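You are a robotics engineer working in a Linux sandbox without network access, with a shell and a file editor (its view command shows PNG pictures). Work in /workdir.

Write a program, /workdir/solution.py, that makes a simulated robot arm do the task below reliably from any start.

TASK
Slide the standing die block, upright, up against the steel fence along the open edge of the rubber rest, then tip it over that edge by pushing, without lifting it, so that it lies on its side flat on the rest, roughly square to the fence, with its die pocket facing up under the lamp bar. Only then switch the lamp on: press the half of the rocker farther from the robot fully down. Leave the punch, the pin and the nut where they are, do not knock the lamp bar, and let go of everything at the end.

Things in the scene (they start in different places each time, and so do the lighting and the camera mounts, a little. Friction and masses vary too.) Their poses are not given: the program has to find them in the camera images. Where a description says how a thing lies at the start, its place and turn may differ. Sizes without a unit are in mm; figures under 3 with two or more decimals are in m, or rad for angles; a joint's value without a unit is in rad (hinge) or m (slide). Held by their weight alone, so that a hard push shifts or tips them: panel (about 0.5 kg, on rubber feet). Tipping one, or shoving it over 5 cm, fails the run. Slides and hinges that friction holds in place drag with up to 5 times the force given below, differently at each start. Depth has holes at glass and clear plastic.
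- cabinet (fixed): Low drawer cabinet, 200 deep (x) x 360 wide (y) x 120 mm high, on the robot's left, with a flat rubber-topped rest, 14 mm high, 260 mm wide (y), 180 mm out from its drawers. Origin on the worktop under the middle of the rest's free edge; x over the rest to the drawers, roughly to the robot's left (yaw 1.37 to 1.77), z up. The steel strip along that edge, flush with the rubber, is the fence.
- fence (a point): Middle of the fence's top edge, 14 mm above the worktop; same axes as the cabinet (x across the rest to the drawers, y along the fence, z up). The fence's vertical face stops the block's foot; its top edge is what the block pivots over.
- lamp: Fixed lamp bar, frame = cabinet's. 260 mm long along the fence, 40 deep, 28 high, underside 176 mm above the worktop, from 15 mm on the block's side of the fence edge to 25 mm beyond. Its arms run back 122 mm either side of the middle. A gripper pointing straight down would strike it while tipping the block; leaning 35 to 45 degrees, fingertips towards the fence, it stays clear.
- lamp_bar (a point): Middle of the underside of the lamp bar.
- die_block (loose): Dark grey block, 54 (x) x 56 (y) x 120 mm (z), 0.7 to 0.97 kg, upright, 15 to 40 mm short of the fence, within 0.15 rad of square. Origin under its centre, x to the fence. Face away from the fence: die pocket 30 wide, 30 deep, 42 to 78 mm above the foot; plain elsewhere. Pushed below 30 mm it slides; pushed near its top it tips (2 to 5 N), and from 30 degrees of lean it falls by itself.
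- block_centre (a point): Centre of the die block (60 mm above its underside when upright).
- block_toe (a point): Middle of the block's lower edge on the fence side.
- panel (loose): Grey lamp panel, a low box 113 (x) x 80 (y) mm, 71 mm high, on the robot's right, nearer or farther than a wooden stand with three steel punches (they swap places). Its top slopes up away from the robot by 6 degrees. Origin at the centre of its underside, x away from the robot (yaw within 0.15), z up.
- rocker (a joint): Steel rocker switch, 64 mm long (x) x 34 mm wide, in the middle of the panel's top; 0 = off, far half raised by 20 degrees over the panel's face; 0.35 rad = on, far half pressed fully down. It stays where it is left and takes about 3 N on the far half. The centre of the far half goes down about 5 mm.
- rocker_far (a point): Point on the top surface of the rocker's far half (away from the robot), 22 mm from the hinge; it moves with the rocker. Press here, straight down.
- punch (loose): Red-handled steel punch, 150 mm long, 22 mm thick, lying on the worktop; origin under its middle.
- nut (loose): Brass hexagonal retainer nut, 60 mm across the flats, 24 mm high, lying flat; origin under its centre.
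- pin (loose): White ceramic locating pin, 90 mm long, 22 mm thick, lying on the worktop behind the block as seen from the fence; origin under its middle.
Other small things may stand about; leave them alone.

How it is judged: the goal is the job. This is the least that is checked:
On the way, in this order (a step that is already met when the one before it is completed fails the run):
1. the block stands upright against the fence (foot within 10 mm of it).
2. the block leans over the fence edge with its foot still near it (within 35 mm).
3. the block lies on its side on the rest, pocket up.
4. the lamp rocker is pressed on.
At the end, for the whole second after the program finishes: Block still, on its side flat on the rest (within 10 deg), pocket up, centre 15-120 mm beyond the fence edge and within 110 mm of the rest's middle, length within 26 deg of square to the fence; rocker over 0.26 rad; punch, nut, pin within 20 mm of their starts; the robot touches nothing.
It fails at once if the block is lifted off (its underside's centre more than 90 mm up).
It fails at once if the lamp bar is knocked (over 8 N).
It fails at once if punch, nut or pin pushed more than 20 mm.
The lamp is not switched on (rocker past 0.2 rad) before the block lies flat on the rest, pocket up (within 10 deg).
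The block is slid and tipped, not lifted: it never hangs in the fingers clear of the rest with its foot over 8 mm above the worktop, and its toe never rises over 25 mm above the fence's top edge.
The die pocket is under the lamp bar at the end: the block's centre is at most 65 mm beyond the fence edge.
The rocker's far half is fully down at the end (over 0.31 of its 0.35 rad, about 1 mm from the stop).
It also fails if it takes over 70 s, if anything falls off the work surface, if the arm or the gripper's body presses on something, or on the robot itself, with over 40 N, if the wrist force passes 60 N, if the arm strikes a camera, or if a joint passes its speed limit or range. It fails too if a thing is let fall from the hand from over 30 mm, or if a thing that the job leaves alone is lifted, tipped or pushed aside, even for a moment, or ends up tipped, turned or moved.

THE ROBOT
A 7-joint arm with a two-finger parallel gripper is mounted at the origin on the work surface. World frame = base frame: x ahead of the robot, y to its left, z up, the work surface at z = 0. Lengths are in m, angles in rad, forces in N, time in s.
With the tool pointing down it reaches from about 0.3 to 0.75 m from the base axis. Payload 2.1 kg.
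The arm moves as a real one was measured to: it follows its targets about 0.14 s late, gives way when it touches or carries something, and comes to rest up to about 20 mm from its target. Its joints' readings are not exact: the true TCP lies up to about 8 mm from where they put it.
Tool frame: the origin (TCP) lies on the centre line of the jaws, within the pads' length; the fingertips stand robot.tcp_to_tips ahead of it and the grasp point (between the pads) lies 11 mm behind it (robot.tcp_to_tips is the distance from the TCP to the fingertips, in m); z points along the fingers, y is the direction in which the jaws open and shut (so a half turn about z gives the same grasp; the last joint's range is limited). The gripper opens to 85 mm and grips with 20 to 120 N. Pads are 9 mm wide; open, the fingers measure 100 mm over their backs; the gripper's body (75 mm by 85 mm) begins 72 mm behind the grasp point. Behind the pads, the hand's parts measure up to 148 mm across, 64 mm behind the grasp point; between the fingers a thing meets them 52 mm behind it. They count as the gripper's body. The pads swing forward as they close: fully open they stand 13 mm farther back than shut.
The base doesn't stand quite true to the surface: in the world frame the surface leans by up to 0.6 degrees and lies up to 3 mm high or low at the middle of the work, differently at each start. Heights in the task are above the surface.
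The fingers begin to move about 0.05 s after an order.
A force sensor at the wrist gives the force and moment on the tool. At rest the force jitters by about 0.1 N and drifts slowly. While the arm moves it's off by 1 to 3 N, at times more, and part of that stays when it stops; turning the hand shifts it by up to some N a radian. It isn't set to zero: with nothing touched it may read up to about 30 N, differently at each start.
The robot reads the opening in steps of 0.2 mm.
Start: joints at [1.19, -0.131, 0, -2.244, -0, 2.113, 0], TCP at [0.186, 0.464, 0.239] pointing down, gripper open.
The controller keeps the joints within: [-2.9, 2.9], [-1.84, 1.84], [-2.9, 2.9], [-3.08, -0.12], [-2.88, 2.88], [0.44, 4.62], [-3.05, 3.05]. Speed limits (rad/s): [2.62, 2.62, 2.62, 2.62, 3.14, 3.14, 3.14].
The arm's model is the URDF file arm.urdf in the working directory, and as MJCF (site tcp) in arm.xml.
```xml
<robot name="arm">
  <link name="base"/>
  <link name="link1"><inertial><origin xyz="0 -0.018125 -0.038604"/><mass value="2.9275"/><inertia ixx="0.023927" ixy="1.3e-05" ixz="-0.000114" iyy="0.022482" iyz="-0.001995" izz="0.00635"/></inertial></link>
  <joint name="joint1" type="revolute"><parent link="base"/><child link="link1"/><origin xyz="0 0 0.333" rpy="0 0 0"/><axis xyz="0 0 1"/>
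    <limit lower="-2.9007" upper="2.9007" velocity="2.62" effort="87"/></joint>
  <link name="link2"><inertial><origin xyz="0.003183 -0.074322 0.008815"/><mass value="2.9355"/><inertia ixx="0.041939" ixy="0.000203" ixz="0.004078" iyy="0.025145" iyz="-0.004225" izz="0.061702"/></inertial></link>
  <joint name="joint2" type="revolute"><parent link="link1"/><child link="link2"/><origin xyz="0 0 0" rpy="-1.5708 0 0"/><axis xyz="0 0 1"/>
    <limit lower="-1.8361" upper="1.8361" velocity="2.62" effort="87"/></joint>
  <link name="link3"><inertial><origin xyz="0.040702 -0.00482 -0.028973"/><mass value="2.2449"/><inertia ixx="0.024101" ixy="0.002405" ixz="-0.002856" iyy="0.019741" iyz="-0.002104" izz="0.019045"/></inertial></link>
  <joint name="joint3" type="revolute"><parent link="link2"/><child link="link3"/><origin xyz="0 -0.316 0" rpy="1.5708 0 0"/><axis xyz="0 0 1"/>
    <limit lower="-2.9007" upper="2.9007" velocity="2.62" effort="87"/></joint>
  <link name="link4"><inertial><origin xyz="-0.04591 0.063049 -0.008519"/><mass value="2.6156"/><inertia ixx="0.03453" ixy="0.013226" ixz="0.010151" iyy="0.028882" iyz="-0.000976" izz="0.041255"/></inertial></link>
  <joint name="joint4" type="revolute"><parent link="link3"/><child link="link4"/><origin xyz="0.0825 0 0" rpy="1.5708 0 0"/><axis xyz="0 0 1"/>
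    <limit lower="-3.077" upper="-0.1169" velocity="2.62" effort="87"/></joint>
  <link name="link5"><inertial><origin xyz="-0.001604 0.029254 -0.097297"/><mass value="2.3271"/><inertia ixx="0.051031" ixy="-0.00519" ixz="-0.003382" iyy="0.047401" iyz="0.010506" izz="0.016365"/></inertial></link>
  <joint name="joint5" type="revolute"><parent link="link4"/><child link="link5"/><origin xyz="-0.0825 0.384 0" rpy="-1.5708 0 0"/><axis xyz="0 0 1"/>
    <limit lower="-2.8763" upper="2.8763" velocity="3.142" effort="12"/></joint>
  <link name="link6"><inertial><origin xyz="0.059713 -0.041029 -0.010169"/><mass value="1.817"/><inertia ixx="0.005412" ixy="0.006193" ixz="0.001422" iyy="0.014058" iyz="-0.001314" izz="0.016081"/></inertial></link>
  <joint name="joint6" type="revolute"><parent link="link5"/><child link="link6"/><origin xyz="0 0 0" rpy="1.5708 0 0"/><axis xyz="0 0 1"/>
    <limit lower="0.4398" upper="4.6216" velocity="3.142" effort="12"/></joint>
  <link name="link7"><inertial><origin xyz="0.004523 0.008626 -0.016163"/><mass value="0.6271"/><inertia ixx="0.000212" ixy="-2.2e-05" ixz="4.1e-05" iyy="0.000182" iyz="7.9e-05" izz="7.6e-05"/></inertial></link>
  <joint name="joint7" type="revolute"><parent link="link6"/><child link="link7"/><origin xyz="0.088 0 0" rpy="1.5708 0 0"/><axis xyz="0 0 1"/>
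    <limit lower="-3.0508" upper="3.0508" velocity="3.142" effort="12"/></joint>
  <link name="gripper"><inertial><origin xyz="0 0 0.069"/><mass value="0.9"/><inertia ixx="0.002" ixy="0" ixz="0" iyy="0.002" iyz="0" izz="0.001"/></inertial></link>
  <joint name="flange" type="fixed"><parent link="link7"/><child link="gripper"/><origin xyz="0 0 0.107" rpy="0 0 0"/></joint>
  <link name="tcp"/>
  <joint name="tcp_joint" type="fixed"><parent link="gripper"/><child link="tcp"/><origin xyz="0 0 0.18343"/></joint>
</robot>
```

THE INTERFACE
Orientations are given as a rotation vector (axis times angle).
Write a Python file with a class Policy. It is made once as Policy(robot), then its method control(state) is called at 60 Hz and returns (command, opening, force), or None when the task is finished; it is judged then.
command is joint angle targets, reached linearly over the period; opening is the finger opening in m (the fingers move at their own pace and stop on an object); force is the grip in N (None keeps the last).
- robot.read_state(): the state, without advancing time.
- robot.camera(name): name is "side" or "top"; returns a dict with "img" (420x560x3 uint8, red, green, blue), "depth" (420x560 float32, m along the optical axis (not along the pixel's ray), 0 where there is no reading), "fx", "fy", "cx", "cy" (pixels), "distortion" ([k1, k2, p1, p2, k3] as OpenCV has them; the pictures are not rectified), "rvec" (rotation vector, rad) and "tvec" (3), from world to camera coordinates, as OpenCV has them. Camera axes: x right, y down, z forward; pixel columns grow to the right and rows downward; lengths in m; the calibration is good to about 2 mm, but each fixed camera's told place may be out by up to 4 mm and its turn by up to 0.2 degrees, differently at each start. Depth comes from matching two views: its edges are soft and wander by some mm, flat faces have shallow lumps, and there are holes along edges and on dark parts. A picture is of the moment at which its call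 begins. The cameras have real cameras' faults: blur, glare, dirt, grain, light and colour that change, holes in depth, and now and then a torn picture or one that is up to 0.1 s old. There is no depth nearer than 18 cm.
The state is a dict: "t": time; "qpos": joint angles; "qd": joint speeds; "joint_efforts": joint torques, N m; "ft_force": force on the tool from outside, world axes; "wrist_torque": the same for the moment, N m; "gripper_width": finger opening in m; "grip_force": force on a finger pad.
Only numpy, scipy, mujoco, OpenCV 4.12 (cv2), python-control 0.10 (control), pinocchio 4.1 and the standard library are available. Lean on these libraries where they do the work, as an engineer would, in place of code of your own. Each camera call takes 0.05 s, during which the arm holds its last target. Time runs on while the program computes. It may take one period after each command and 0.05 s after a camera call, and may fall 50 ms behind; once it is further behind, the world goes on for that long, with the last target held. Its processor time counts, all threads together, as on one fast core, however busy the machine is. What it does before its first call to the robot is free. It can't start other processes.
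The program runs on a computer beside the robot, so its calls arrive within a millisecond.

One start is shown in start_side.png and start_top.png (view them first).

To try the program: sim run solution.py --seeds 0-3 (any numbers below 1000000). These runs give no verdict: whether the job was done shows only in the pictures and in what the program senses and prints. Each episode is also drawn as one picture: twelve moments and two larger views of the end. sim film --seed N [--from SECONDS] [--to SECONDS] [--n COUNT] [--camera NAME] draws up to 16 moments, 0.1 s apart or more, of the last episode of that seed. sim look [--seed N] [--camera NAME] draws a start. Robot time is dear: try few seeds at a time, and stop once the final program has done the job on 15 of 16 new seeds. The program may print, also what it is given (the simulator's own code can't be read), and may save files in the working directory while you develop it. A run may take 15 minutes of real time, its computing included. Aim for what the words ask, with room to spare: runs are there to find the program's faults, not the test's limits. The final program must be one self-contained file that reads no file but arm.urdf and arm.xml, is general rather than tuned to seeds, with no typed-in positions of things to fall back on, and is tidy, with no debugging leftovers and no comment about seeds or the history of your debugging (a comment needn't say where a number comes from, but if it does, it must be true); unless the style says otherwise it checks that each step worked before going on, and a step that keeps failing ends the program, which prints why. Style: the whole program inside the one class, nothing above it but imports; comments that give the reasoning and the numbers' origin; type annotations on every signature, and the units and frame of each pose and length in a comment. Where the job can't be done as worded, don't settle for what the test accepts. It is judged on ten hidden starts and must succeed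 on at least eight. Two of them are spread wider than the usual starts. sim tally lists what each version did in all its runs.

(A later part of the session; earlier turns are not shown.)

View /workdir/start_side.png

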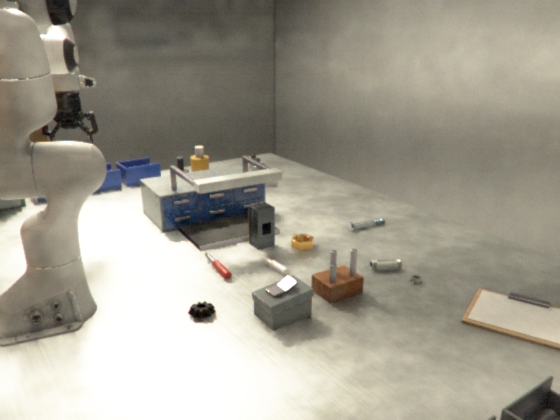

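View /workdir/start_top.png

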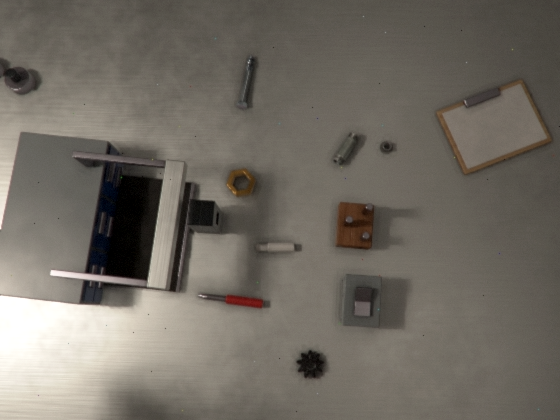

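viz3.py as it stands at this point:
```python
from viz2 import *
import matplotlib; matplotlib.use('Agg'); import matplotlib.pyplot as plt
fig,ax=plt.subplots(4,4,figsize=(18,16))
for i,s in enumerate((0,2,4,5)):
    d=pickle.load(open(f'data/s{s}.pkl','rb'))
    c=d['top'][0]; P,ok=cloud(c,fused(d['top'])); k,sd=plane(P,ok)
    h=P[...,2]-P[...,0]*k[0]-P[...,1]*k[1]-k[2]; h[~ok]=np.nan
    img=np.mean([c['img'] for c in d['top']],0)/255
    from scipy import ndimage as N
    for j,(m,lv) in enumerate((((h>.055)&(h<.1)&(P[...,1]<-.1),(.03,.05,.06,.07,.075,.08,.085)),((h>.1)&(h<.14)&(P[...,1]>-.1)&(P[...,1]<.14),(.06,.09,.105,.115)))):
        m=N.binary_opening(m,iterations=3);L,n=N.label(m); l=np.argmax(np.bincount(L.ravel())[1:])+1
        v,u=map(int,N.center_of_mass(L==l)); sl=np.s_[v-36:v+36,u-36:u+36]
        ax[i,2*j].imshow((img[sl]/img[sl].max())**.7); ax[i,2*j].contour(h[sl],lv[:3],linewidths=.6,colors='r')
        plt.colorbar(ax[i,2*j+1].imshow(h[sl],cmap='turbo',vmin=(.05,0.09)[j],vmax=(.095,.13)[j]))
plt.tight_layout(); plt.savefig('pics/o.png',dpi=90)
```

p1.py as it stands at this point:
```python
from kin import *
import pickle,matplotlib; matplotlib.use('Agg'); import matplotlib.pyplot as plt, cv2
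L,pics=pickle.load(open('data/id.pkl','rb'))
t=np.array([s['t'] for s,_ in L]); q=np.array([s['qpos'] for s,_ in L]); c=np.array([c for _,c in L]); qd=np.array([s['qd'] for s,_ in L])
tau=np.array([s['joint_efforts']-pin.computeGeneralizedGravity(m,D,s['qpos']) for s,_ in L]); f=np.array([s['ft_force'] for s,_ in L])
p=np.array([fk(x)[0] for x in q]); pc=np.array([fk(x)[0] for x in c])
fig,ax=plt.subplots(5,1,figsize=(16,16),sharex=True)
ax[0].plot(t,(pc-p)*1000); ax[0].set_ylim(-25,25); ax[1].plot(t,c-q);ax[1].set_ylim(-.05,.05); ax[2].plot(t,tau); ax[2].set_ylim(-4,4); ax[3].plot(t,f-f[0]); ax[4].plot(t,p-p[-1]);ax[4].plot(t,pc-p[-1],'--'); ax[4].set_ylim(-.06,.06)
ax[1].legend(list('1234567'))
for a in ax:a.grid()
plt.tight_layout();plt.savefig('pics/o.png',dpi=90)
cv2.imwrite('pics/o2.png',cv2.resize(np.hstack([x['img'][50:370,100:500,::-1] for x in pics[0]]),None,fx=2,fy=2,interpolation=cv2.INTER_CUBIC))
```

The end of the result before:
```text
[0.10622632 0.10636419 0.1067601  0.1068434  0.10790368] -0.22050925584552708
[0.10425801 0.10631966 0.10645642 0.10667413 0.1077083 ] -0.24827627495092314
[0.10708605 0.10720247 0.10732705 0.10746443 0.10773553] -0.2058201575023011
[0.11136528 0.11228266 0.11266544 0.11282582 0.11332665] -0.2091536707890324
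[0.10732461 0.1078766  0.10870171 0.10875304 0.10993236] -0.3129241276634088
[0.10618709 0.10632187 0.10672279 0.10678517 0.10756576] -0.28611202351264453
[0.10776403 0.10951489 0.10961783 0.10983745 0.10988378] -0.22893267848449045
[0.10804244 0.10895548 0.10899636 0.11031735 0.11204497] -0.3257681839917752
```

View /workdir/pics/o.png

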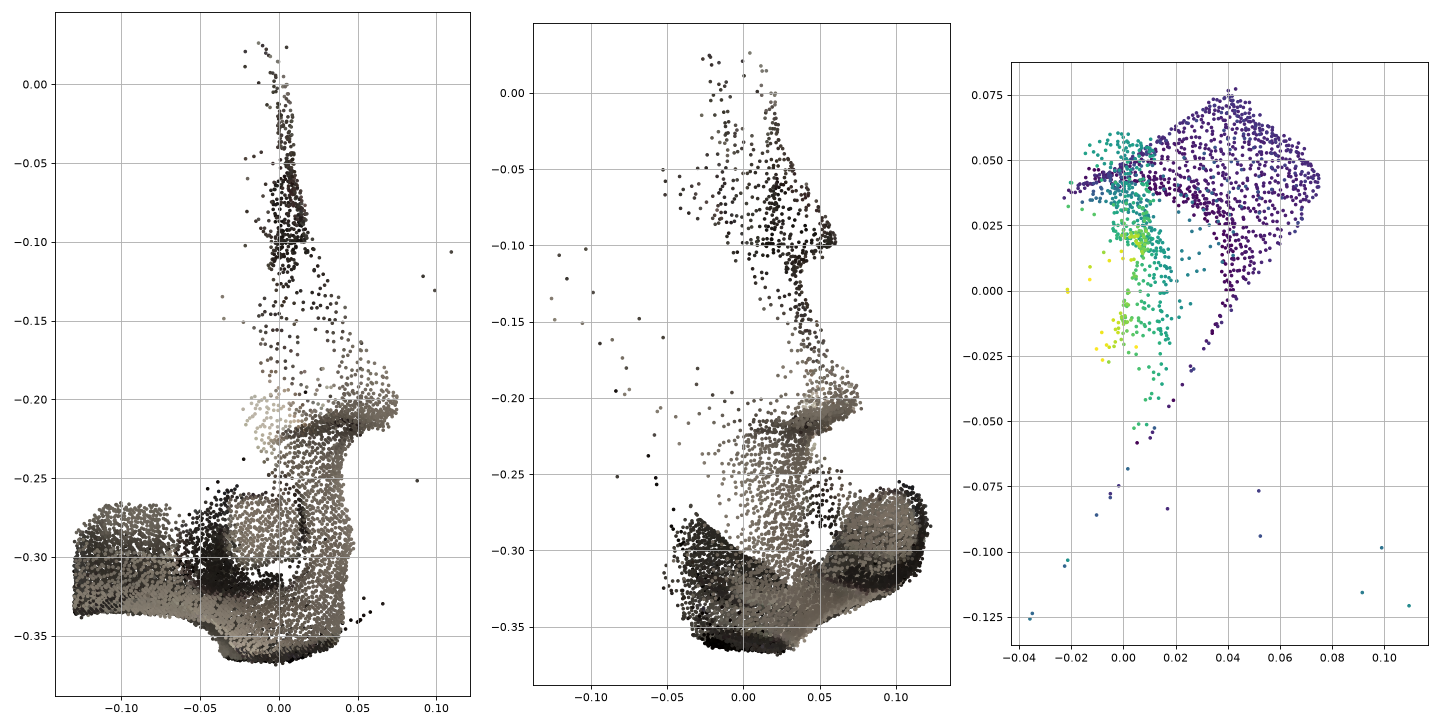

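```bash
cd /workdir; cat > solution.py <<'E'
from collections import deque
from typing import Any, Generator, Iterator

import cv2
import numpy as np
import pinocchio as pin
from scipy import ndimage


class Policy:
    """Slide the die block to the fence, tip it onto the rest, switch the lamp on.

    The top camera finds the things to some mm; touch then supplies the two
    figures that must be better than that (the block's height and the place of
    its back face) in the arm's own readings.

    Units are m, rad, N and s. Positions are in the world frame unless said
    otherwise, and a "height" is measured from the worktop. The hand's position
    is that of the point midway between its fingertips. The "fence frame" has
    its origin under the middle of the fence, x towards the drawers and y along
    the fence. Steps are generators that yield one joint command per period.
    """

    class Failure(Exception):
        """A step did not work and cannot be tried again."""

    # Sizes from the task description (m).
    BLOCK_DEPTH, BLOCK_WIDTH, BLOCK_HEIGHT = 0.054, 0.056, 0.120
    FENCE_HEIGHT = 0.014
    LAMP_LENGTH, LAMP_DEPTH, LAMP_TOP = 0.260, 0.040, 0.204
    LAMP_CENTRE = 0.005  # fence-frame x: the bar spans -15 to 25 mm
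    PANEL_LENGTH, PANEL_WIDTH = 0.113, 0.080
    PANEL_TOP = 0.065  # height at its middle: 71 mm less half of the 6 degree rise
    ROCKER_LEVER = 0.022  # from the hinge to the point to press
    PAD_HALF_WIDTH = 0.0045

    DT = 1 / 60  # control period (s)
    LAG = 0.14  # how late the arm follows its targets (s), from the task description
    # Joint friction leaves the bare arm about 8 mm off its target, so a PI loop on
    # the joint readings is laid over it.
    GAIN_P, GAIN_I = 1.5, 6.0  # (1, 1/s)
    TRIM_LIMIT = 0.08  # rad; above the 0.04 rad that friction was seen to hold back
    # Elbow-up posture (rad) that picks the branch of the inverse kinematics.
    POSTURE = np.array([0.0, 0.3, 0.0, -2.1, 0.5, 2.2, 0.7])
    UP = np.array([0.0, 0.0, 1.0])

    # Two fingertips this far apart (m) square the block as they push it, and
    # leave about 10 mm to spare at either side of its face.
    PUSH_OPENING = 0.022
    # Leans from the vertical (rad). Low down, 40 degrees keeps the wrist above the
    # punch stand; for tipping, 45 degrees gives the most room at the lamp bar.
    SLIDE_LEAN, TIP_LEAN = np.radians(40), np.radians(45)
    TRAVEL_HEIGHT = 0.27  # m; well above the lamp bar
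    ATTEMPTS = 3

    def __init__(self, robot: Any) -> None:
        self.robot = robot
        self.model = pin.buildModelFromUrdf("arm.urdf")
        self.data = self.model.createData()
        tcp = self.model.frames[self.model.getFrameId("tcp")]
        tips = tcp.placement * pin.SE3(np.eye(3), robot.tcp_to_tips * self.UP)
        self.tips = self.model.addFrame(pin.Frame("tips", tcp.parentJoint, tips, pin.OP_FRAME))
        self.data = self.model.createData()
        self.state: dict[str, Any] = {}
        self.forces: deque[np.ndarray] = deque(maxlen=12)  # latest wrist readings, world axes
        self.q_ref = np.zeros(7)  # where the joints should be (rad)
        self.trim = np.zeros(7)  # integral term of the PI loop (rad)
        self.opening = self.PUSH_OPENING
        self.worktop = np.zeros(3)  # the camera's worktop: z = worktop . (x, y, 1)
        self.z_error = 0.0  # z as the arm feels it less z as the camera sees it (m)
        self.fence = np.zeros(3)  # origin of the fence frame, z = 0
        self.axes = np.eye(3)  # columns: the fence frame's axes
        self.steps = self._job()

    def control(self, state: dict[str, Any]) -> tuple[np.ndarray, float, float] | None:
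        """Return joint targets (rad), finger opening (m) and grip (N), or None at the end."""
        self.state = state
        self.forces.append(np.asarray(state["ft_force"]))
        try:
            return next(self.steps), self.opening, 60.0
        except StopIteration:
            print("Done: the block lies on the rest and the lamp is on.")
        except self.Failure as reason:
            print(f"Stopped: {reason}.")
        return None

    # ---------------------------------------------------------------- the job

    def _job(self) -> Iterator[np.ndarray]:
        self.q_ref = np.array(self.state["qpos"])
        block, panel, panel_axis = yield from self._survey()
        start, rotation = self._pose(self.q_ref)
        yield from self._move(start + 0.13 * self.UP, rotation, 1.0)

        for _ in range(self.ATTEMPTS):
            face = yield from self._slide(block)
            if face is not None:
                yield from self._tip(face)
            yield from self._withdraw()
            # From above the panel the arm leaves the camera a clear view of the rest.
            yield from self._hover_over_panel(panel, panel_axis)
            view = self._look()
            block = self._find_standing_block(view)
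            if block is None:
                self._check_lying_block(view)
                break
            print("The block still stands.")
        else:
            raise self.Failure(f"the block still stands after {self.ATTEMPTS} attempts")

        # A miss is most likely along the rocker, where there is least room for error.
        for shift in (0.0, 0.007, -0.007):
            yield from self._press(panel + (self.ROCKER_LEVER + shift) * panel_axis, panel_axis)
            yield from self._uncover_panel()
            view = self._look()
            panel, panel_axis = self._find_panel(view) or (panel, panel_axis)
            if self._rocker_is_on(view, panel, panel_axis):
                return
            print("The rocker is not fully down.")
            yield from self._hover_over_panel(panel, panel_axis)
        raise self.Failure("the rocker is not fully down after three presses")

    def _survey(self) -> Generator[np.ndarray, None, tuple[np.ndarray, np.ndarray, np.ndarray]]:
        """Set the fence frame; return the block's and the panel's origins and the panel's x axis."""
        for _ in range(self.ATTEMPTS):
            view = self._look(fit_worktop=True)
            missing = "lamp bar"
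            if self._find_fence(view):
                block, panel = self._find_standing_block(view), self._find_panel(view)
                if block is not None and panel is not None:
                    return block, *panel
                missing = "block" if block is None else "panel"
            yield from self._hold(0.3)
        raise self.Failure(f"the top camera does not find the {missing}")

    def _slide(self, block: np.ndarray) -> Generator[np.ndarray, None, np.ndarray | None]:
        """Slide the block, whose origin is given, to the fence.

        Return the point on the worktop under the middle of its back face, as the
        arm reads it, or None if the block did not stop at the fence.
        """
        ahead = self.axes[:, 0]
        self.opening = self.PUSH_OPENING
        rotation = self._leaning(block, self.SLIDE_LEAN)
        # Of a leaning fingertip, the edge nearer the fence pushes and the other is lowest.
        edge = -self.PAD_HALF_WIDTH * rotation[:, 0]

        # Camera and arm together may be 15 mm out in z, too much for a push that must
        # pass between the worktop and 30 mm. The block's top is a safe place to feel it.
        top = self._at_height(block, self.BLOCK_HEIGHT) + edge
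        yield from self._swing(self._at_height(block - 0.07 * ahead, self.TRAVEL_HEIGHT), rotation)
        yield from self._move(top + 0.022 * self.UP, rotation, 1.3)
        touch = yield from self._probe(-self.UP, 0.045, speed=0.014, force=3.0)
        if touch is None:
            print("The fingers did not meet the block's top.")
            return None
        self.z_error += touch[2] - top[2]

        # Down 22 mm behind the back face: clear of it, and short of the pin. Pushing at
        # 19 mm, just above the fence's edge, even the final 14 N cannot tip the block.
        behind = block - (self.BLOCK_DEPTH / 2 + 0.022) * ahead
        yield from self._move(touch + 0.015 * self.UP, rotation, 0.5)
        yield from self._move(self._at_height(behind, self.BLOCK_HEIGHT + 0.015) - edge, rotation, 0.8)
        yield from self._move(self._at_height(behind, 0.019) - edge, rotation, 1.5)

        # Sliding takes less than the block's weight (9.5 N at most), so 14 N is a stop.
        way = -self._in_fence_frame(behind)[0] - self.BLOCK_DEPTH
        stop = yield from self._probe(ahead, way + 0.035, speed=0.022, force=14.0)
        here = self._pose(self.q_ref)[0]
        yield from self._move(here - 0.018 * ahead, rotation, 0.6)
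        if stop is None:
            print("The block met no fence.")
            return None
        face = stop + edge
        gap = -self._in_fence_frame(face)[0] - self.BLOCK_DEPTH
        if abs(gap) > 0.016:  # more than the errors of camera and arm together
            print(f"The block stopped {gap * 1000:.0f} mm from where the fence was seen.")
            return None
        return self._at_height(face, 0.0)

    def _tip(self, face: np.ndarray) -> Iterator[np.ndarray]:
        """Tip the block whose back face rises from the worktop point `face`."""
        ahead = self.axes[:, 0]
        rotation = self._leaning(face, self.TIP_LEAN)
        edge = -self.PAD_HALF_WIDTH * rotation[:, 0]
        height = 0.099  # midway between the pocket's upper edge and the block's top

        def hand_at(lean: float) -> np.ndarray:
            """Hand position that stays on one spot of the face as the block leans (rad)."""
            # The front face rides on the fence's edge while the toe slips back on the worktop.
            toe = self.BLOCK_DEPTH - self.FENCE_HEIGHT * np.tan(lean)
            x = toe + height * np.sin(lean) - self.BLOCK_DEPTH * np.cos(lean)
            z = height * np.cos(lean) + self.BLOCK_DEPTH * np.sin(lean)
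            return face + x * ahead + z * self.UP - edge

        yield from self._move(hand_at(0.0) - 0.016 * ahead, rotation, 1.2)
        yield from self._move(hand_at(0.0), rotation, 0.8)
        # The block falls from 30 degrees; 39 leaves 13 mm of travel to spare. Going
        # slowly there adds no speed that would carry it too far onto the rest.
        for share in self._ramp(3.2):
            yield self._follow(hand_at(share * np.radians(39)), rotation)
        yield from self._hold(0.4)

    def _withdraw(self) -> Iterator[np.ndarray]:
        """Back away from the block and the lamp bar along the fingers, then rise."""
        position, rotation = self._pose(self.q_ref)
        position = position - 0.09 * rotation[:, 2]
        yield from self._move(position, rotation, 0.9)
        position = self._at_height(position - 0.03 * self.axes[:, 0], self.TRAVEL_HEIGHT)
        yield from self._move(position, rotation, 1.1)

    def _hover_over_panel(self, panel: np.ndarray, axis: np.ndarray) -> Iterator[np.ndarray]:
        """Bring the shut fingers, pointing down, above the panel with this origin and x axis."""
        self.opening = 0.0
        yield from self._swing(self._at_height(panel, 0.20), self._upright(axis))
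        yield from self._hold(0.2)

    def _press(self, spot: np.ndarray, axis: np.ndarray) -> Iterator[np.ndarray]:
        """Press the rocker straight down at `spot` (x, y) and rise again."""
        rotation = self._upright(axis)
        # The raised end of the rocker is 86 mm high in the depth pictures.
        above = self._at_height(spot, 0.100)
        yield from self._move(above, rotation, 1.2)
        # The hinge takes up to 15 N at the nominal lever; 26 N still does it at 13 mm.
        if (yield from self._probe(-self.UP, 0.065, speed=0.016, force=26.0, dwell=0.4)) is None:
            print("The fingers did not meet the rocker.")
        yield from self._move(self._at_height(spot, self.TRAVEL_HEIGHT), rotation, 1.3)

    def _uncover_panel(self) -> Iterator[np.ndarray]:
        """Turn the arm about its base, out of the top camera's view of the panel."""
        position, rotation = self._pose(self.q_ref)
        turn = pin.exp3(0.6 * self.UP)
        yield from self._swing(turn @ position, turn @ rotation)
        yield from self._hold(0.2)

    # ----------------------------------------------------------------- frames

    def _at_height(self, point: np.ndarray, height: float) -> np.ndarray:
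        """The point at this height over `point`, as the arm reads it."""
        x, y = point[:2]
        return np.array([x, y, self.worktop @ (x, y, 1.0) + height + self.z_error])

    def _in_fence_frame(self, points: np.ndarray) -> np.ndarray:
        """World points (..., 3) in the fence frame."""
        return (points - self.fence) @ self.axes

    def _leaning(self, place: np.ndarray, lean: float) -> np.ndarray:
        """Hand orientation for pushing at `place`: jaws along the fence, fingertips towards it."""
        down = np.diag([-1.0, 1.0, -1.0])
        # Far out, a roll about the pushing direction draws the wrist towards the base
        # and keeps the elbow bent; both fingertips still meet the block's face.
        roll = np.clip((np.linalg.norm(place[:2]) - 0.66) * 4.0, 0.0, 0.3)
        return self.axes @ pin.exp3(np.array([-roll, 0.0, 0.0])) @ pin.exp3(np.array([0.0, -lean, 0.0])) @ down

    def _upright(self, axis: np.ndarray) -> np.ndarray:
        """Hand orientation pointing down with the jaws along the level unit vector `axis`."""
        # The two shut pads are wider that way, which forgives more error along the rocker.
        return np.column_stack([np.cross(axis, self.UP), -axis, -self.UP])

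    # ----------------------------------------------------------------- motion

    def _pose(self, q: np.ndarray) -> tuple[np.ndarray, np.ndarray]:
        """Position and rotation matrix of the hand at joint angles `q`."""
        pin.framesForwardKinematics(self.model, self.data, q)
        placement = self.data.oMf[self.tips]
        return placement.translation.copy(), placement.rotation.copy()

    def _jacobians(self, q: np.ndarray) -> tuple[np.ndarray, np.ndarray]:
        """The hand's Jacobian (world axes) and its damped inverse."""
        jacobian = pin.computeFrameJacobian(self.model, self.data, q, self.tips, pin.LOCAL_WORLD_ALIGNED)
        return jacobian, jacobian.T @ np.linalg.inv(jacobian @ jacobian.T + 1e-4 * np.eye(6))

    def _pose_error(self, q: np.ndarray, position: np.ndarray, rotation: np.ndarray) -> np.ndarray:
        """Shift and rotation vector (world axes) from the hand at `q` to the given pose."""
        at, turned = self._pose(q)
        return np.concatenate([position - at, pin.log3(rotation @ turned.T)])

    def _solve(self, position: np.ndarray, rotation: np.ndarray) -> np.ndarray:
        """Joint angles for a hand pose, on the branch of POSTURE."""
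        q = self.POSTURE.copy()
        for pull in np.linspace(0.2, 0.0, 40):
            jacobian, inverse = self._jacobians(q)
            step = inverse @ self._pose_error(q, position, rotation)
            step += pull * (np.eye(7) - inverse @ jacobian) @ (self.POSTURE - q)
            q = self._within_limits(q + step / max(1.0, np.abs(step).max() / 0.2))
        if np.linalg.norm(self._pose_error(q, position, rotation)) > 0.005:
            raise self.Failure(f"the arm cannot reach {position.round(3)}")
        return q

    def _within_limits(self, q: np.ndarray) -> np.ndarray:
        return np.clip(q, self.model.lowerPositionLimit + 0.05, self.model.upperPositionLimit - 0.05)

    def _command(self, q_ref: np.ndarray, yielding: np.ndarray | None = None) -> np.ndarray:
        """Joint targets that make the arm follow `q_ref`.

        Along the unit vector `yielding` the error is not integrated, so that the
        arm acts there as a plain spring and a contact force builds up evenly.
        """
        q = self.state["qpos"]
        error = self.q_ref - q
        to_integrate = error
        if yielding is not None:
            jacobian, inverse = self._jacobians(q)
            behind = (self._pose(self.q_ref)[0] - self._pose(q)[0]) @ yielding
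            to_integrate = error - inverse[:, :3] @ yielding * behind
        self.trim = np.clip(self.trim + self.GAIN_I * self.DT * to_integrate, -self.TRIM_LIMIT, self.TRIM_LIMIT)
        lead = self.LAG * (q_ref - self.q_ref) / self.DT
        self.q_ref = q_ref
        return self._within_limits(q_ref + lead + self.GAIN_P * error + self.trim)

    def _follow(self, position: np.ndarray, rotation: np.ndarray, yielding: np.ndarray | None = None) -> np.ndarray:
        """Joint targets for one period's step to a nearby hand pose."""
        q = self.q_ref
        for _ in range(2):
            q = q + self._jacobians(q)[1] @ self._pose_error(q, position, rotation)
        return self._command(self._within_limits(q), yielding)

    def _ramp(self, duration: float) -> np.ndarray:
        """Minimum-jerk shares from 0 to 1, one per period."""
        u = np.linspace(0.0, 1.0, round(duration / self.DT) + 1)[1:]
        return u**3 * (10 - 15 * u + 6 * u**2)

    def _hold(self, duration: float, yielding: np.ndarray | None = None) -> Iterator[np.ndarray]:
        for _ in range(round(duration / self.DT)):
            yield self._command(self.q_ref, yielding)

    def _move(self, position: np.ndarray, rotation: np.ndarray, duration: float,
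              yielding: np.ndarray | None = None) -> Iterator[np.ndarray]:
        """Move the hand to a pose along a straight line."""
        start, turned = self._pose(self.q_ref)
        turn = pin.log3(rotation @ turned.T)
        for share in self._ramp(duration):
            yield self._follow(start + share * (position - start), pin.exp3(share * turn) @ turned, yielding)

    def _swing(self, position: np.ndarray, rotation: np.ndarray) -> Iterator[np.ndarray]:
        """Move the hand to a distant pose in joint space, at up to 1.2 rad/s."""
        start = self.q_ref
        way = self._solve(position, rotation) - start
        # A minimum-jerk move peaks at 1.875 times its mean speed.
        for share in self._ramp(max(1.4, 1.875 * np.abs(way).max() / 1.2)):
            yield self._command(start + share * way)

    def _probe(self, direction: np.ndarray, reach: float, speed: float, force: float,
               dwell: float = 0.0) -> Generator[np.ndarray, None, np.ndarray | None]:
        """Advance along a unit vector until resisted with `force`, stay for `dwell`, unload.

        Return where the hand stopped, or None if nothing resisted within `reach`.
        """
        yield from self._hold(0.4)
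        zero = np.mean(self.forces, axis=0)  # the sensor is not zeroed and drifts
        start, rotation = self._pose(self.q_ref)
        for distance in np.arange(0.0, reach, speed * self.DT):
            yield self._follow(start + distance * direction, rotation, direction)
            # The least of the last five readings ignores jitter and the first bump.
            if np.min((zero - np.array(self.forces)[-5:]) @ direction) > force:
                yield from self._hold(dwell, direction)
                stop = self._pose(self.state["qpos"])[0]
                yield from self._move(stop, rotation, 0.4, direction)
                return stop
        return None

    # ----------------------------------------------------------------- vision

    def _look(self, fit_worktop: bool = False) -> dict[str, np.ndarray]:
        """Per-pixel rays, world points and heights from the top camera; also its position."""
        shots = [self.robot.camera("top") for _ in range(7)]
        # The median over the shots removes grain, torn pictures and passing holes.
        depths = np.sort([shot["depth"] for shot in shots], axis=0)
        count = np.count_nonzero(depths, axis=0)
        depth = np.take_along_axis(depths, (len(shots) - 1 - count // 2)[None], axis=0)[0]
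        # Lasting holes take the nearest reading, which puts an edge in the middle of its gap.
        nearest = ndimage.distance_transform_edt(count < 2, return_distances=False, return_indices=True)
        depth = depth[tuple(nearest)]

        shot = shots[0]
        matrix = np.array([[shot["fx"], 0.0, shot["cx"]], [0.0, shot["fy"], shot["cy"]], [0.0, 0.0, 1.0]])
        pixels = np.dstack(np.indices(depth.shape, dtype=np.float32)[::-1])
        rays = cv2.undistortPoints(pixels.reshape(-1, 1, 2), matrix, np.asarray(shot["distortion"]))
        to_camera = cv2.Rodrigues(np.asarray(shot["rvec"]))[0]
        rays = np.dstack([rays.reshape(pixels.shape), np.ones(depth.shape)]) @ to_camera
        eye = -to_camera.T @ shot["tvec"]
        points = eye + rays * depth[..., None]
        if fit_worktop:
            self._fit_worktop(points[::3, ::3].reshape(-1, 3))
        heights = points[..., 2] - points[..., :2] @ self.worktop[:2] - self.worktop[2]
        return {"eye": eye, "rays": rays, "points": points, "heights": heights}

    def _fit_worktop(self, points: np.ndarray) -> None:
        """Fit the worktop's plane to the low points within the arm's reach."""
        points = points[np.linalg.norm(points[:, :2], axis=1) < 0.85]
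        terms = np.column_stack([points[:, :2], np.ones(len(points))])
        self.worktop = np.zeros(3)
        for band in (0.025, 0.010, 0.006, 0.005):
            flat = np.abs(points[:, 2] - terms @ self.worktop) < band
            self.worktop = np.linalg.lstsq(terms[flat], points[flat, 2], rcond=None)[0]

    def _tops(self, view: dict[str, np.ndarray], mask: np.ndarray, height: float,
              least_pixels: int) -> Iterator[np.ndarray]:
        """Yield the patches of `mask` that are `least_pixels` wide, as points (n, 3) with z = 0.

        Each pixel is put where its ray meets the known `height` of the top face,
        so that soft depth at the edges does not smear the outline.
        """
        kernel = cv2.getStructuringElement(cv2.MORPH_ELLIPSE, (least_pixels, least_pixels))
        count, labels = cv2.connectedComponents(cv2.morphologyEx(mask.astype(np.uint8), cv2.MORPH_OPEN, kernel))
        normal = np.array([-self.worktop[0], -self.worktop[1], 1.0])
        for label in range(1, count):
            rays = view["rays"][labels == label]
            along = (self.worktop[2] + height - normal @ view["eye"]) / (rays @ normal)
            yield (view["eye"] + rays * along[:, None]) * (1.0, 1.0, 0.0)

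    def _rectangle(self, view: dict[str, np.ndarray], mask: np.ndarray, height: float, least_pixels: int,
                   length: float, width: float) -> tuple[np.ndarray, np.ndarray] | None:
        """Centre and long axis of the patch most like a rectangle of this size, if any is."""
        best, least_misfit = None, 0.25  # as a share of the length or width
        for top in self._tops(view, mask, height, least_pixels):
            variances, directions = np.linalg.eigh(np.cov(top[:, :2].T))
            # Points spread evenly over a length L have the variance L^2 / 12.
            misfit = np.abs(np.sqrt(12 * np.abs(variances)) / (width, length) - 1).max()
            if misfit < least_misfit:
                best, least_misfit = (top.mean(axis=0), np.append(directions[:, 1], 0.0)), misfit
        return best

    def _find_fence(self, view: dict[str, np.ndarray]) -> bool:
        """Set the fence frame from the lamp bar, which is far plainer in depth than the fence."""
        mask = np.abs(view["heights"] - self.LAMP_TOP) < 0.018
        # 13 pixels (26 mm) strip off the bar's thin arms.
        bar = self._rectangle(view, mask, self.LAMP_TOP, 13, self.LAMP_LENGTH, self.LAMP_DEPTH)
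        if bar is None:
            return False
        ahead = np.cross(bar[1], self.UP)
        ahead *= np.sign(ahead[1])  # the drawers are to the robot's left
        self.axes = np.column_stack([ahead, np.cross(self.UP, ahead), self.UP])
        self.fence = bar[0] - self.LAMP_CENTRE * ahead
        return True

    def _find_standing_block(self, view: dict[str, np.ndarray]) -> np.ndarray | None:
        """Origin of the block if it stands in front of the fence."""
        local = self._in_fence_frame(view["points"])
        mask = np.abs(view["heights"] - self.BLOCK_HEIGHT) < 0.014
        mask &= (np.abs(local[..., 0] + 0.07) < 0.09) & (np.abs(local[..., 1]) < 0.16)
        top = self._rectangle(view, mask, self.BLOCK_HEIGHT, 7, self.BLOCK_WIDTH, self.BLOCK_DEPTH)
        return None if top is None else top[0]

    def _find_panel(self, view: dict[str, np.ndarray]) -> tuple[np.ndarray, np.ndarray] | None:
        """Origin and x axis of the panel."""
        # From just under its low end to just over the rocker; the punch stand is lower.
        mask = (view["heights"] > 0.053) & (view["heights"] < 0.100)
        mask &= self._in_fence_frame(view["points"])[..., 0] < -0.12
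        top = self._rectangle(view, mask, self.PANEL_TOP, 11, self.PANEL_LENGTH, self.PANEL_WIDTH)
        return None if top is None else (top[0], top[1] * np.sign(top[1][0]))

    def _check_lying_block(self, view: dict[str, np.ndarray]) -> None:
        pass

    def _rocker_is_on(self, view: dict[str, np.ndarray], panel: np.ndarray, axis: np.ndarray) -> bool:
        return True
E
cat > off.py <<'E'
import pickle, numpy as np, cv2, time, sys
from solution import Policy
class R:
    tcp_to_tips=.008
    def __init__(s,d): s.d=d; s.i=0
    def camera(s,n): s.i+=1; return s.d[n][s.i%len(s.d[n])]
def proj(c,P):
    K=np.array([[c['fx'],0,c['cx']],[0,c['fy'],c['cy']],[0,0,1]])
    return cv2.projectPoints(np.array(P,float),c['rvec'],c['tvec'],K,c['distortion'])[0][:,0]
if __name__=='__main__':
  np.set_printoptions(precision=4,suppress=True,linewidth=150)
  ims=[]
  for s in range(8):
    d=pickle.load(open(f'data/s{s}.pkl','rb')); p=Policy(R(d)); t=time.time()
    v=p._look(True); ok=p._find_fence(v); b=p._find_standing_block(v); pa=p._find_panel(v)
    print(s,round(time.time()-t,2),ok,p.fence,np.arctan2(p.axes[1,0],p.axes[0,0]).round(3),b,p._in_fence_frame(b),pa)
    c=d['top'][0]; im=np.mean([x['img'] for x in d['top']],0)[...,::-1]; im=(255*(im/im[100:350,100:400].max())**.7).clip(0,255).astype(np.uint8); S=4; im=cv2.resize(im,None,fx=S,fy=S,interpolation=cv2.INTER_CUBIC)
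    def rect(o,a,L,W,h):
        n=np.cross([0,0,1],a); P=[p._at_height(o+a*L/2*i+n*W/2*j,h[i>0]) for i,j in((1,1),(1,-1),(-1,-1),(-1,1))]
        cv2.polylines(im,[((proj(c,P)+.5)*S-.5).round().astype(np.int32)],True,(0,0,255),1)
    a=p.axes[:,0]; rect(p.fence+.005*a,a,.04,.26,(.204,.204)); rect(p.fence,a,.0,.26,(.014,.014)); rect(b,a,.054,.056,(.12,.12)); rect(pa[0],pa[1],.113,.08,(.059,.071)); rect(pa[0],pa[1],.062,.034,(.069,.086))
    def crop(P,w,h):
        u,vv=(proj(c,[P])[0]*S).astype(int); return im[vv-h:vv+h,u-w:u+w]
    ims.append(np.hstack([crop(p.fence+[0,0,.1],220,300),np.vstack([crop(pa[0]+[0,0,.07],110,150),np.zeros((300,220,3),np.uint8)])]))
  cv2.imwrite('pics/o.png',np.vstack([np.hstack(ims[i:i+3]) for i in (0,3,5)]))
E
python off.py
```

View /workdir/pics/o.png

```text
0 0.09 True [0.4932 0.1006 0.    ] 1.378 [0.4511 0.0616 0.    ] [-0.0463  0.0338  0.    ] (array([ 0.5309, -0.2935,  0.    ]), array([ 0.9812, -0.1932, -0.    ]))
1 0.08 True [0.5901 0.1843 0.    ] 1.753 [0.6101 0.1254 0.    ] [-0.0615 -0.0091  0.    ] (array([ 0.4734, -0.2763,  0.    ]), array([ 0.9989,  0.0459, -0.    ]))
2 0.08 True [0.59   0.1321 0.    ] 1.395 [0.5666 0.0841 0.    ] [-0.0513  0.0146  0.    ] (array([ 0.6489, -0.2332,  0.    ]), array([ 0.9925, -0.1221, -0.    ]))
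3 0.07 True [0.5694 0.1433 0.    ] 1.605 [0.581  0.0761 0.    ] [-0.0676 -0.0093  0.    ] (array([ 0.642, -0.219,  0.   ]), array([ 0.9977,  0.0682, -0.    ]))
4 0.07 True [0.7088 0.0714 0.    ] 1.406 [0.708  0.0172 0.    ] [-0.0536 -0.0082  0.    ] (array([ 0.5596, -0.3227,  0.    ]), array([ 0.9999, -0.0109, -0.    ]))
5 0.07 True [0.5936 0.0852 0.    ] 1.482 [0.597  0.0168 0.    ] [-0.0679 -0.0094  0.    ] (array([ 0.6042, -0.3151,  0.    ]), array([ 0.9999, -0.0163, -0.    ]))
6 0.07 True [0.5479 0.1448 0.    ] 1.517 [0.5366 0.1021 0.    ] [-0.0433  0.009   0.    ] (array([ 0.5698, -0.2069,  0.    ]), array([ 0.995 ,  0.0998, -0.    ]))
7 0.07 True [0.5041 0.0763 0.    ] 1.466 [0.4677 0.0196 0.    ] [-0.0602  0.0302  0.    ] (array([ 0.3845, -0.3589,  0.    ]), array([ 0.9952, -0.0977, -0.    ]))
```

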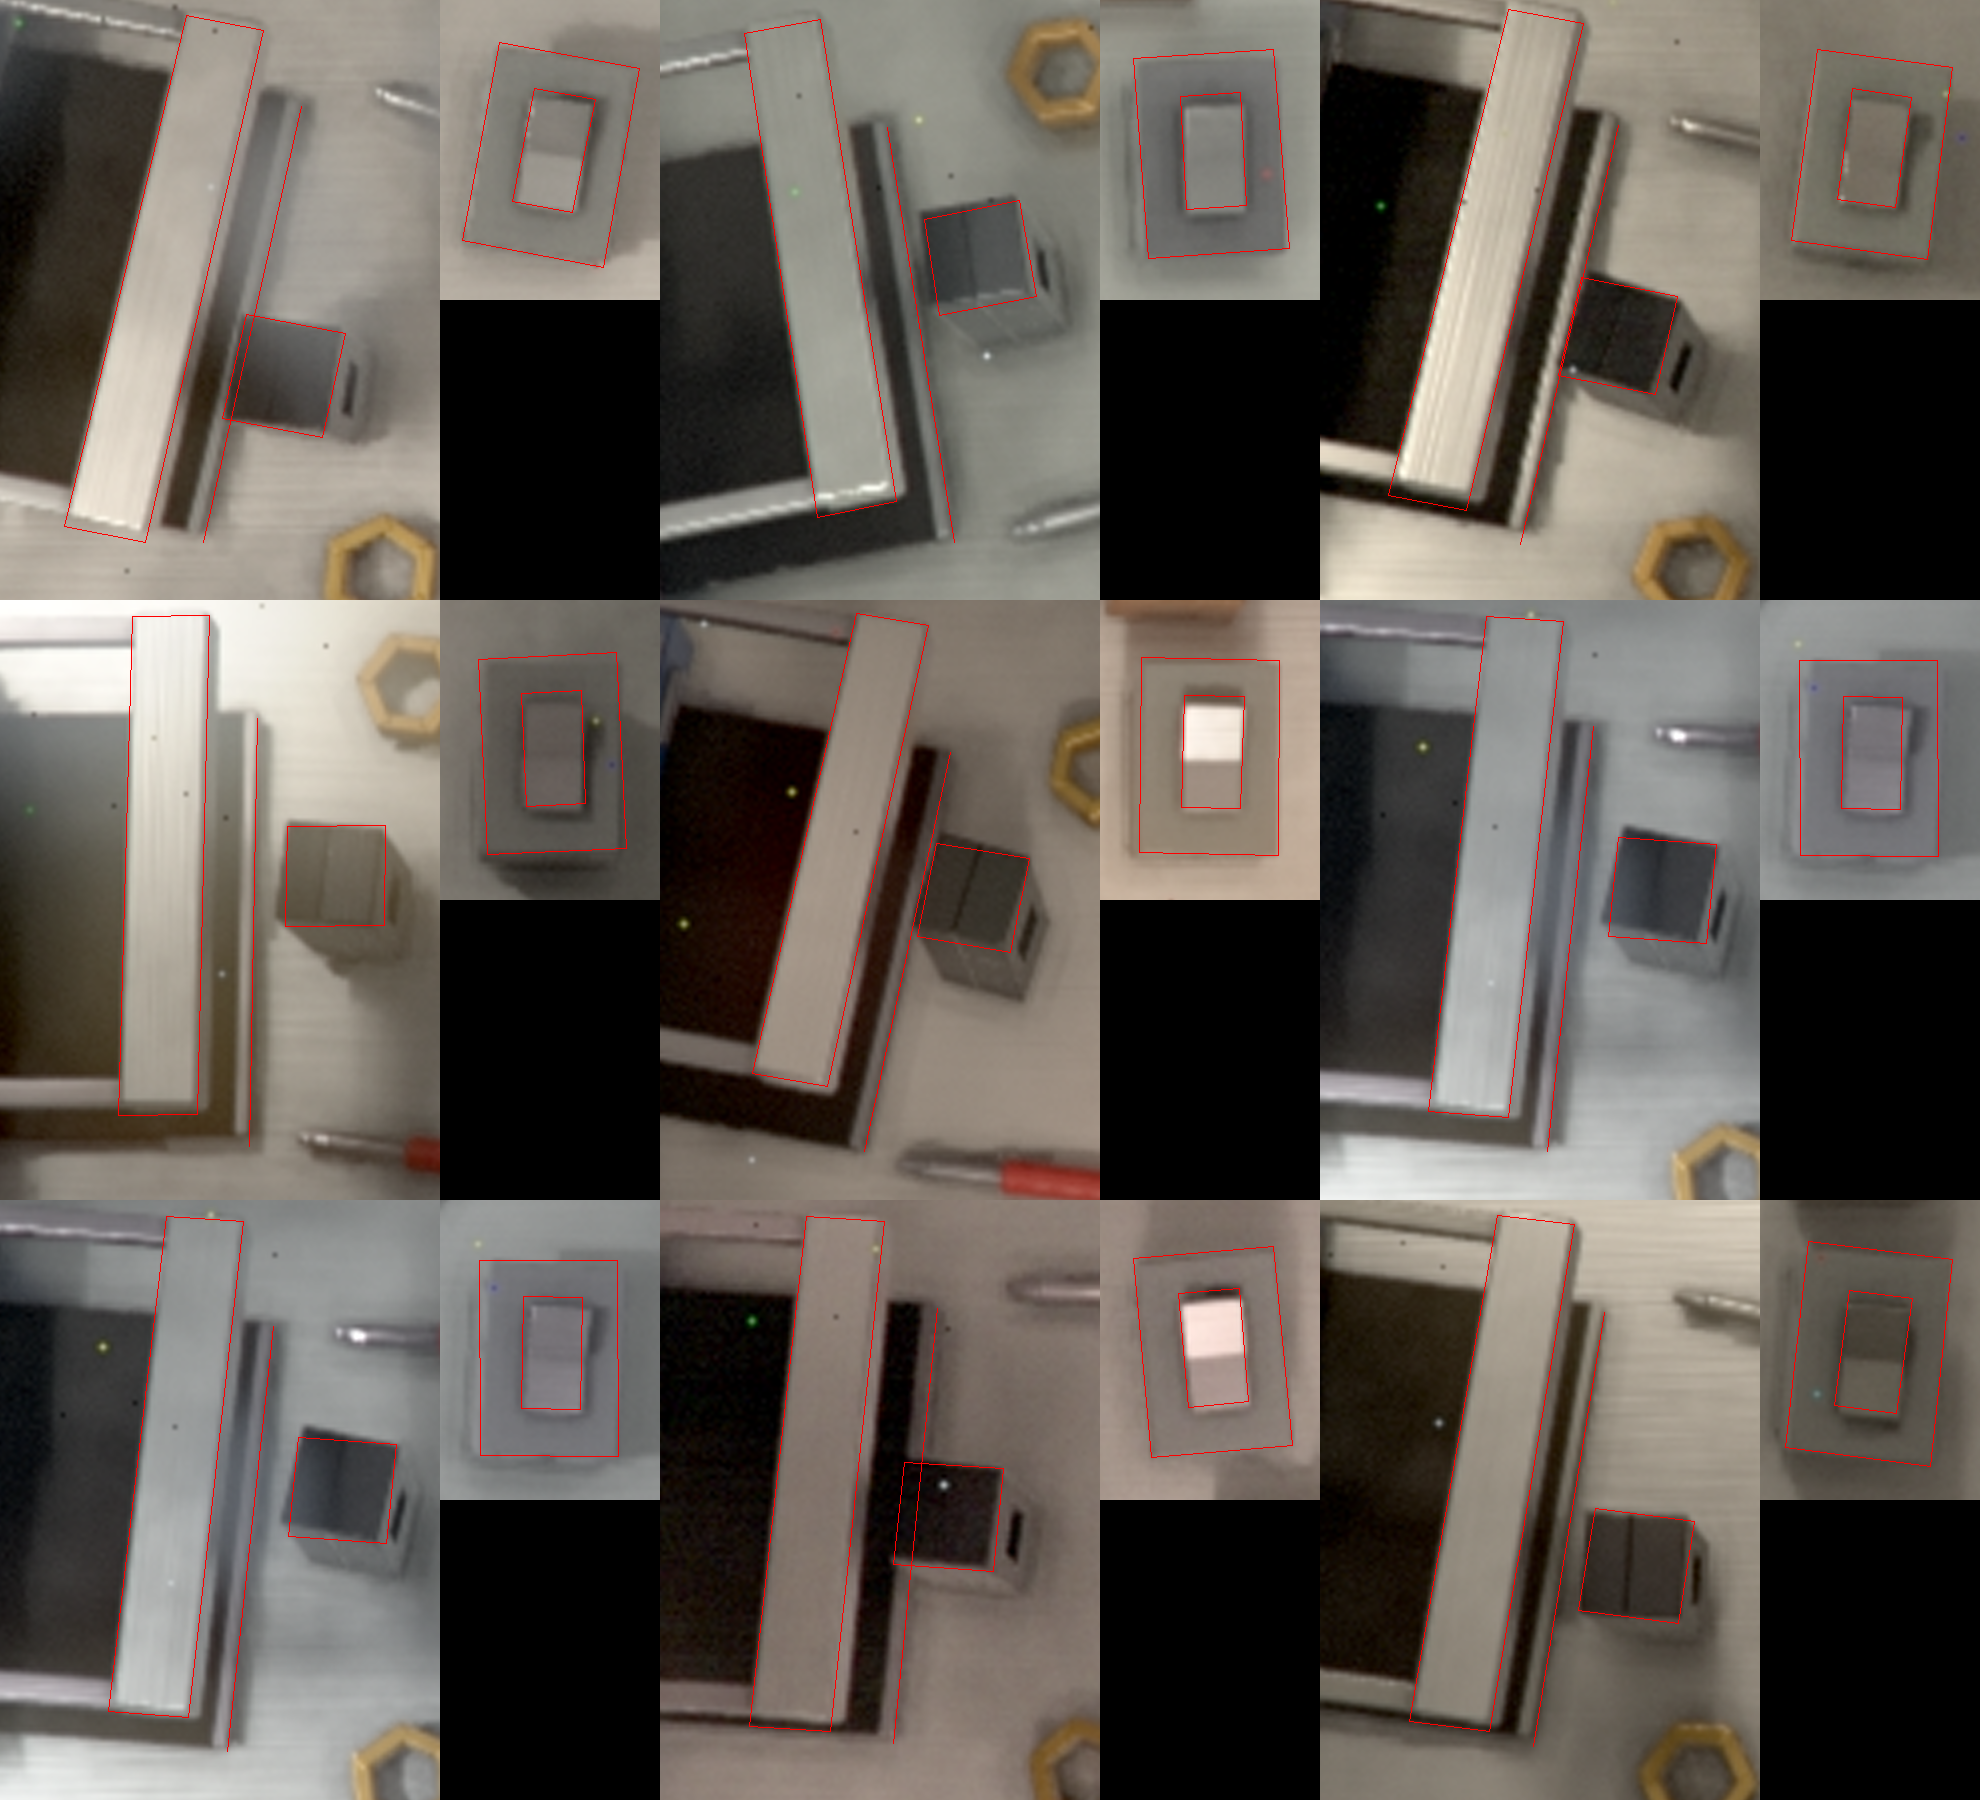

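```bash
cd /workdir; cat > paths.py <<'E'
from off import *
import pinocchio as pin, itertools
np.set_printoptions(precision=3,suppress=True,linewidth=170)
p=Policy(R(None)); Q0=np.array([1.19,-0.131,0,-2.244,0,2.113,0])
def sw(a,b): return np.array([p._pose(a+(b-a)*u)[0] for u in np.linspace(0,1,40)])
def to(q,pos,Rr):
    s,r=p._pose(q); w=pin.log3(Rr@r.T)
    for u in np.linspace(0,1,30):
        for _ in range(2): q=q+p._jacobians(q)[1]@p._pose_error(q,s+u*(pos-s),pin.exp3(u*w)@r)
    return q
s,r=p._pose(Q0); q0=to(Q0,s+[0,0,.13],r)
for x,y,yaw in itertools.product((.38,.55,.68,.78),(0,.14),(1.3,1.85)):
    a=np.array([np.cos(yaw),np.sin(yaw),0]); p.axes=np.c_[a,np.cross(p.UP,a),p.UP]; b=np.array([x,y,0])
    try:
        Rr=p._leaning(b,p.SLIDE_LEAN); q=p._solve(b-.07*a+[0,0,.27],Rr); P=sw(q0,q)
        q1=to(q,b+[0,0,.015],Rr); q2=to(q1,b+.08*a+[0,0,.11],p._leaning(b,p.TIP_LEAN))
        o=[]
        for pa in ([.36,-.38,.2],[.7,-.2,.2],[.7,-.38,.2]):
            q3=p._solve(np.array(pa),p._upright(np.array([1.,0,0]))); o.append(sw(q,q3)[:,2].min())
        print(x,y,yaw,P[:,2].min().round(3),P[((P-b)@a)>0,2].min().round(3),q1,q2,np.array(o))
    except Exception as e: print(x,y,yaw,e)
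E
python paths.py
cat > dbg_tail.py <<'E'

import pickle, time
_Base = Policy
class Policy(_Base):
    def __init__(s, robot):
        outer = s
        s.shots = []; s.log = []
        class W:
            tcp_to_tips = robot.tcp_to_tips
            def camera(self, n):
                c = robot.camera(n); outer.shots.append((outer.state['t'], n, c)); return c
        super().__init__(W())
    def _probe(s, d, *a, **k):
        r = yield from super()._probe(d, *a, **k)
        print('probe t=%.1f' % s.state['t'], None if r is None else (r.round(4), s._in_fence_frame(r).round(4), 'h %.4f' % (r[2]-s._at_height(r,0)[2])), 'zerr %.4f' % s.z_error)
        return r
    def control(s, st):
        r = super().control(st)
        if r is None:
            s.robot.camera('side')
            fn = 'data/r_%.4f.pkl' % s.fence[0]
            pickle.dump(dict(log=s.log, shots=s.shots, fence=s.fence, axes=s.axes, worktop=s.worktop, z_error=s.z_error), open(fn, 'wb')); print(fn)
        else:
            s.log.append((st, r[0].copy(), s.q_ref.copy()))
        return r
E
cat > plot.py <<'E'
from off import *
import matplotlib; matplotlib.use('Agg'); import matplotlib.pyplot as plt
d=pickle.load(open(sys.argv[1],'rb')); p=Policy(R(None)); L=d['log']; p.fence=d['fence'];p.axes=d['axes']
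t=np.array([l[0]['t'] for l in L]); P=p._in_fence_frame(np.array([p._pose(l[0]['qpos'])[0] for l in L])); Pr=p._in_fence_frame(np.array([p._pose(l[2])[0] for l in L]))
f=np.array([l[0]['ft_force'] for l in L]); f=(f-f[np.searchsorted(t,6.5):][:20].mean(0))@p.axes
fig,ax=plt.subplots(4,1,figsize=(18,14),sharex=True)
ax[0].plot(t,P*1000);ax[0].set_ylim(-130,160);ax[1].plot(t,(Pr-P)*1000);ax[1].set_ylim(-15,15);ax[2].plot(t,f);ax[3].plot(t,[l[0]['qd'] for l in L])
for a in ax:a.grid()
plt.tight_layout();plt.savefig('pics/o.png',dpi=90)
E
sed -i 's/ROCKER_LEVER = 0.022 .*/ROCKER_LEVER = 0.020  # from the hinge to the pads, in plan; the raised half ends at about 28 mm/' solution.py
```

```text
0.38 0 1.3 the arm cannot reach [ 0.7  -0.38  0.2 ]
0.38 0 1.85 the arm cannot reach [ 0.7  -0.38  0.2 ]
0.38 0.14 1.3 the arm cannot reach [ 0.7  -0.38  0.2 ]
0.38 0.14 1.85 the arm cannot reach [ 0.7  -0.38  0.2 ]
0.55 0 1.3 the arm cannot reach [ 0.7  -0.38  0.2 ]
0.55 0 1.85 the arm cannot reach [ 0.7  -0.38  0.2 ]
0.55 0.14 1.3 the arm cannot reach [ 0.7  -0.38  0.2 ]
0.55 0.14 1.85 the arm cannot reach [ 0.7  -0.38  0.2 ]
0.68 0 1.3 the arm cannot reach [ 0.7  -0.38  0.2 ]
0.68 0 1.85 the arm cannot reach [ 0.7  -0.38  0.2 ]
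0.68 0.14 1.3 the arm cannot reach [ 0.7  -0.38  0.2 ]
0.68 0.14 1.85 the arm cannot reach [ 0.7  -0.38  0.2 ]
0.78 0 1.3 the arm cannot reach [ 0.7  -0.38  0.2 ]
0.78 0 1.85 the arm cannot reach [ 0.799 -0.067  0.27 ]
0.78 0.14 1.3 the arm cannot reach [ 0.7  -0.38  0.2 ]
0.78 0.14 1.85 the arm cannot reach [0.799 0.073 0.27 ]
```

```bash
cd /workdir; python - <<'E'
s=open('solution.py').read()
a=s.index("    def _upright("); b=s.index("    # ----------------------------------------------------------------- motion")
s=s[:a]+'''    def _upright(self, place: np.ndarray, axis: np.ndarray) -> np.ndarray:
        """Hand orientation for pressing at `place`: pointing down, jaws along the unit vector `axis`."""
        # The two shut pads are wider that way, which forgives more error along the rocker.
        down = np.column_stack([np.cross(axis, self.UP), -axis, -self.UP])
        # Near the end of the arm's reach the fingers point a little outwards.
        radius = np.linalg.norm(place[:2])
        return pin.exp3(np.clip((radius - 0.70) * 3.0, 0.0, 0.3) * np.cross(place, self.UP) / radius) @ down

'''+s[b:]
s=s.replace("self._upright(axis))","self._upright(panel, axis))").replace("rotation = self._upright(axis)","rotation = self._upright(spot, axis)")
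s=s.replace("(np.linalg.norm(place[:2]) - 0.66) * 4.0, 0.0, 0.3)","(np.linalg.norm(place[:2]) - 0.66) * 4.0, 0.0, 0.45)")
open('solution.py','w').write(s)
E
sed -i 's/p._upright(np.array(\[1.,0,0\]))/p._upright(np.array(pa),np.array([1.,0,0]))/' paths.py; python paths.py; cat solution.py dbg_tail.py > dbg.py; sim run dbg.py --seeds 0
```

```text
0.38 0 1.3 0.27 0.277 [-0.179  0.155 -0.181 -2.667  1.159  2.335  0.448] [-0.104 -0.125 -0.11  -2.733  1.13   2.263  0.718] [0.2 0.2 0.2]
0.38 0 1.85 0.27 0.275 [-0.178  0.302 -0.158 -2.414  0.719  2.118  0.381] [-0.124  0.012 -0.117 -2.542  0.732  1.975  0.55 ] [0.2 0.2 0.2]
0.38 0.14 1.3 0.27 0.286 [ 0.06   0.112  0.017 -2.736  1.55   2.494  0.467] [ 0.141 -0.125  0.099 -2.743  1.491  2.463  0.779] [0.2 0.2 0.2]
0.38 0.14 1.85 0.27 0.277 [ 0.008  0.247 -0.004 -2.513  0.945  2.272  0.488] [ 0.07  -0.015  0.059 -2.593  0.983  2.142  0.678] [0.2 0.2 0.2]
0.55 0 1.3 0.27 0.276 [-0.168  0.456 -0.094 -2.174  1.089  2.278  0.703] [-0.106  0.278 -0.046 -2.206  1.102  2.219  0.869] [0.2 0.2 0.2]
0.55 0 1.85 0.27 0.278 [-0.222  0.637 -0.047 -1.83   0.668  1.959  0.604] [-0.182  0.413 -0.001 -1.967  0.724  1.869  0.703] [0.2   0.199 0.193]
0.55 0.14 1.3 0.27 0.28 [-0.004  0.42   0.046 -2.245  1.274  2.467  0.762] [ 0.057  0.273  0.096 -2.228  1.259  2.422  0.955] [0.2 0.2 0.2]
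0.55 0.14 1.85 0.27 0.278 [-0.052  0.585  0.035 -1.937  0.778  2.12   0.715] [-0.013  0.39   0.093 -2.023  0.842  2.036  0.828] [0.2   0.199 0.195]
0.68 0 1.3 0.27 0.279 [-0.197  0.693 -0.015 -1.773  1.021  2.284  0.835] [-0.143  0.556  0.028 -1.786  1.039  2.233  0.969] [0.2   0.2   0.199]
0.68 0 1.85 0.27 0.282 [-0.316  0.959  0.111 -1.271  0.565  1.855  0.758] [-0.295  0.737  0.17  -1.462  0.638  1.817  0.826] [0.2   0.198 0.19 ]
0.68 0.14 1.3 0.27 0.279 [-0.032  0.646  0.092 -1.88   1.19   2.526  0.816] [ 0.03   0.537  0.124 -1.844  1.163  2.478  0.985] [0.2 0.2 0.2]
0.68 0.14 1.85 0.27 0.281 [-0.105  0.854  0.092 -1.481  0.734  2.068  0.753] [-0.072  0.672  0.15  -1.59   0.791  2.015  0.842] [0.2   0.198 0.192]
0.78 0 1.3 0.27 0.28 [-0.226  0.826  0.108 -1.609  1.266  2.537  0.45 ] [-0.159  0.704  0.132 -1.61   1.225  2.491  0.611] [0.2 0.2 0.2]
0.78 0 1.85 the arm cannot reach [ 0.799 -0.067  0.27 ]
0.78 0.14 1.3 0.27 0.284 [-0.066  0.824  0.201 -1.633  1.376  2.736  0.47 ] [ 0.019  0.729  0.199 -1.59   1.279  2.686  0.686] [0.2 0.2 0.2]
0.78 0.14 1.85 0.27 0.279 [-0.169  1.041  0.191 -1.224  0.817  2.186  0.532] [-0.136  0.853  0.246 -1.361  0.856  2.151  0.609] [0.2   0.196 0.19 ]
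seed 0: ran (33.46 s, 0.06 s of it while the program computed)
  peaks (forces smoothed over 0.04 s; joint_speed as a share of its limit): {'wrist_N': 28.55, 'joint_speed': 0.46}
  printed:
    probe t=7.2 (array([0.4513, 0.0653, 0.129 ]), array([-0.0433,  0.0348,  0.129 ]), 'h 0.1269') zerr 0.0000
    probe t=13.3 (array([0.4489, 0.0494, 0.0217]), array([-0.0594,  0.034 ,  0.0217]), 'h 0.0156') zerr 0.0040
    probe t=28.8 (array([ 0.5537, -0.2978,  0.081 ]), array([-0.3794, -0.1367,  0.081 ]), 'h 0.0775') zerr 0.0040
    Done: the block lies on the rest and the lamp is on.
    data/r_0.4938.pkl
seed 0 drawn, picture: /workdir/pics/film_10_0.png
1 run
```

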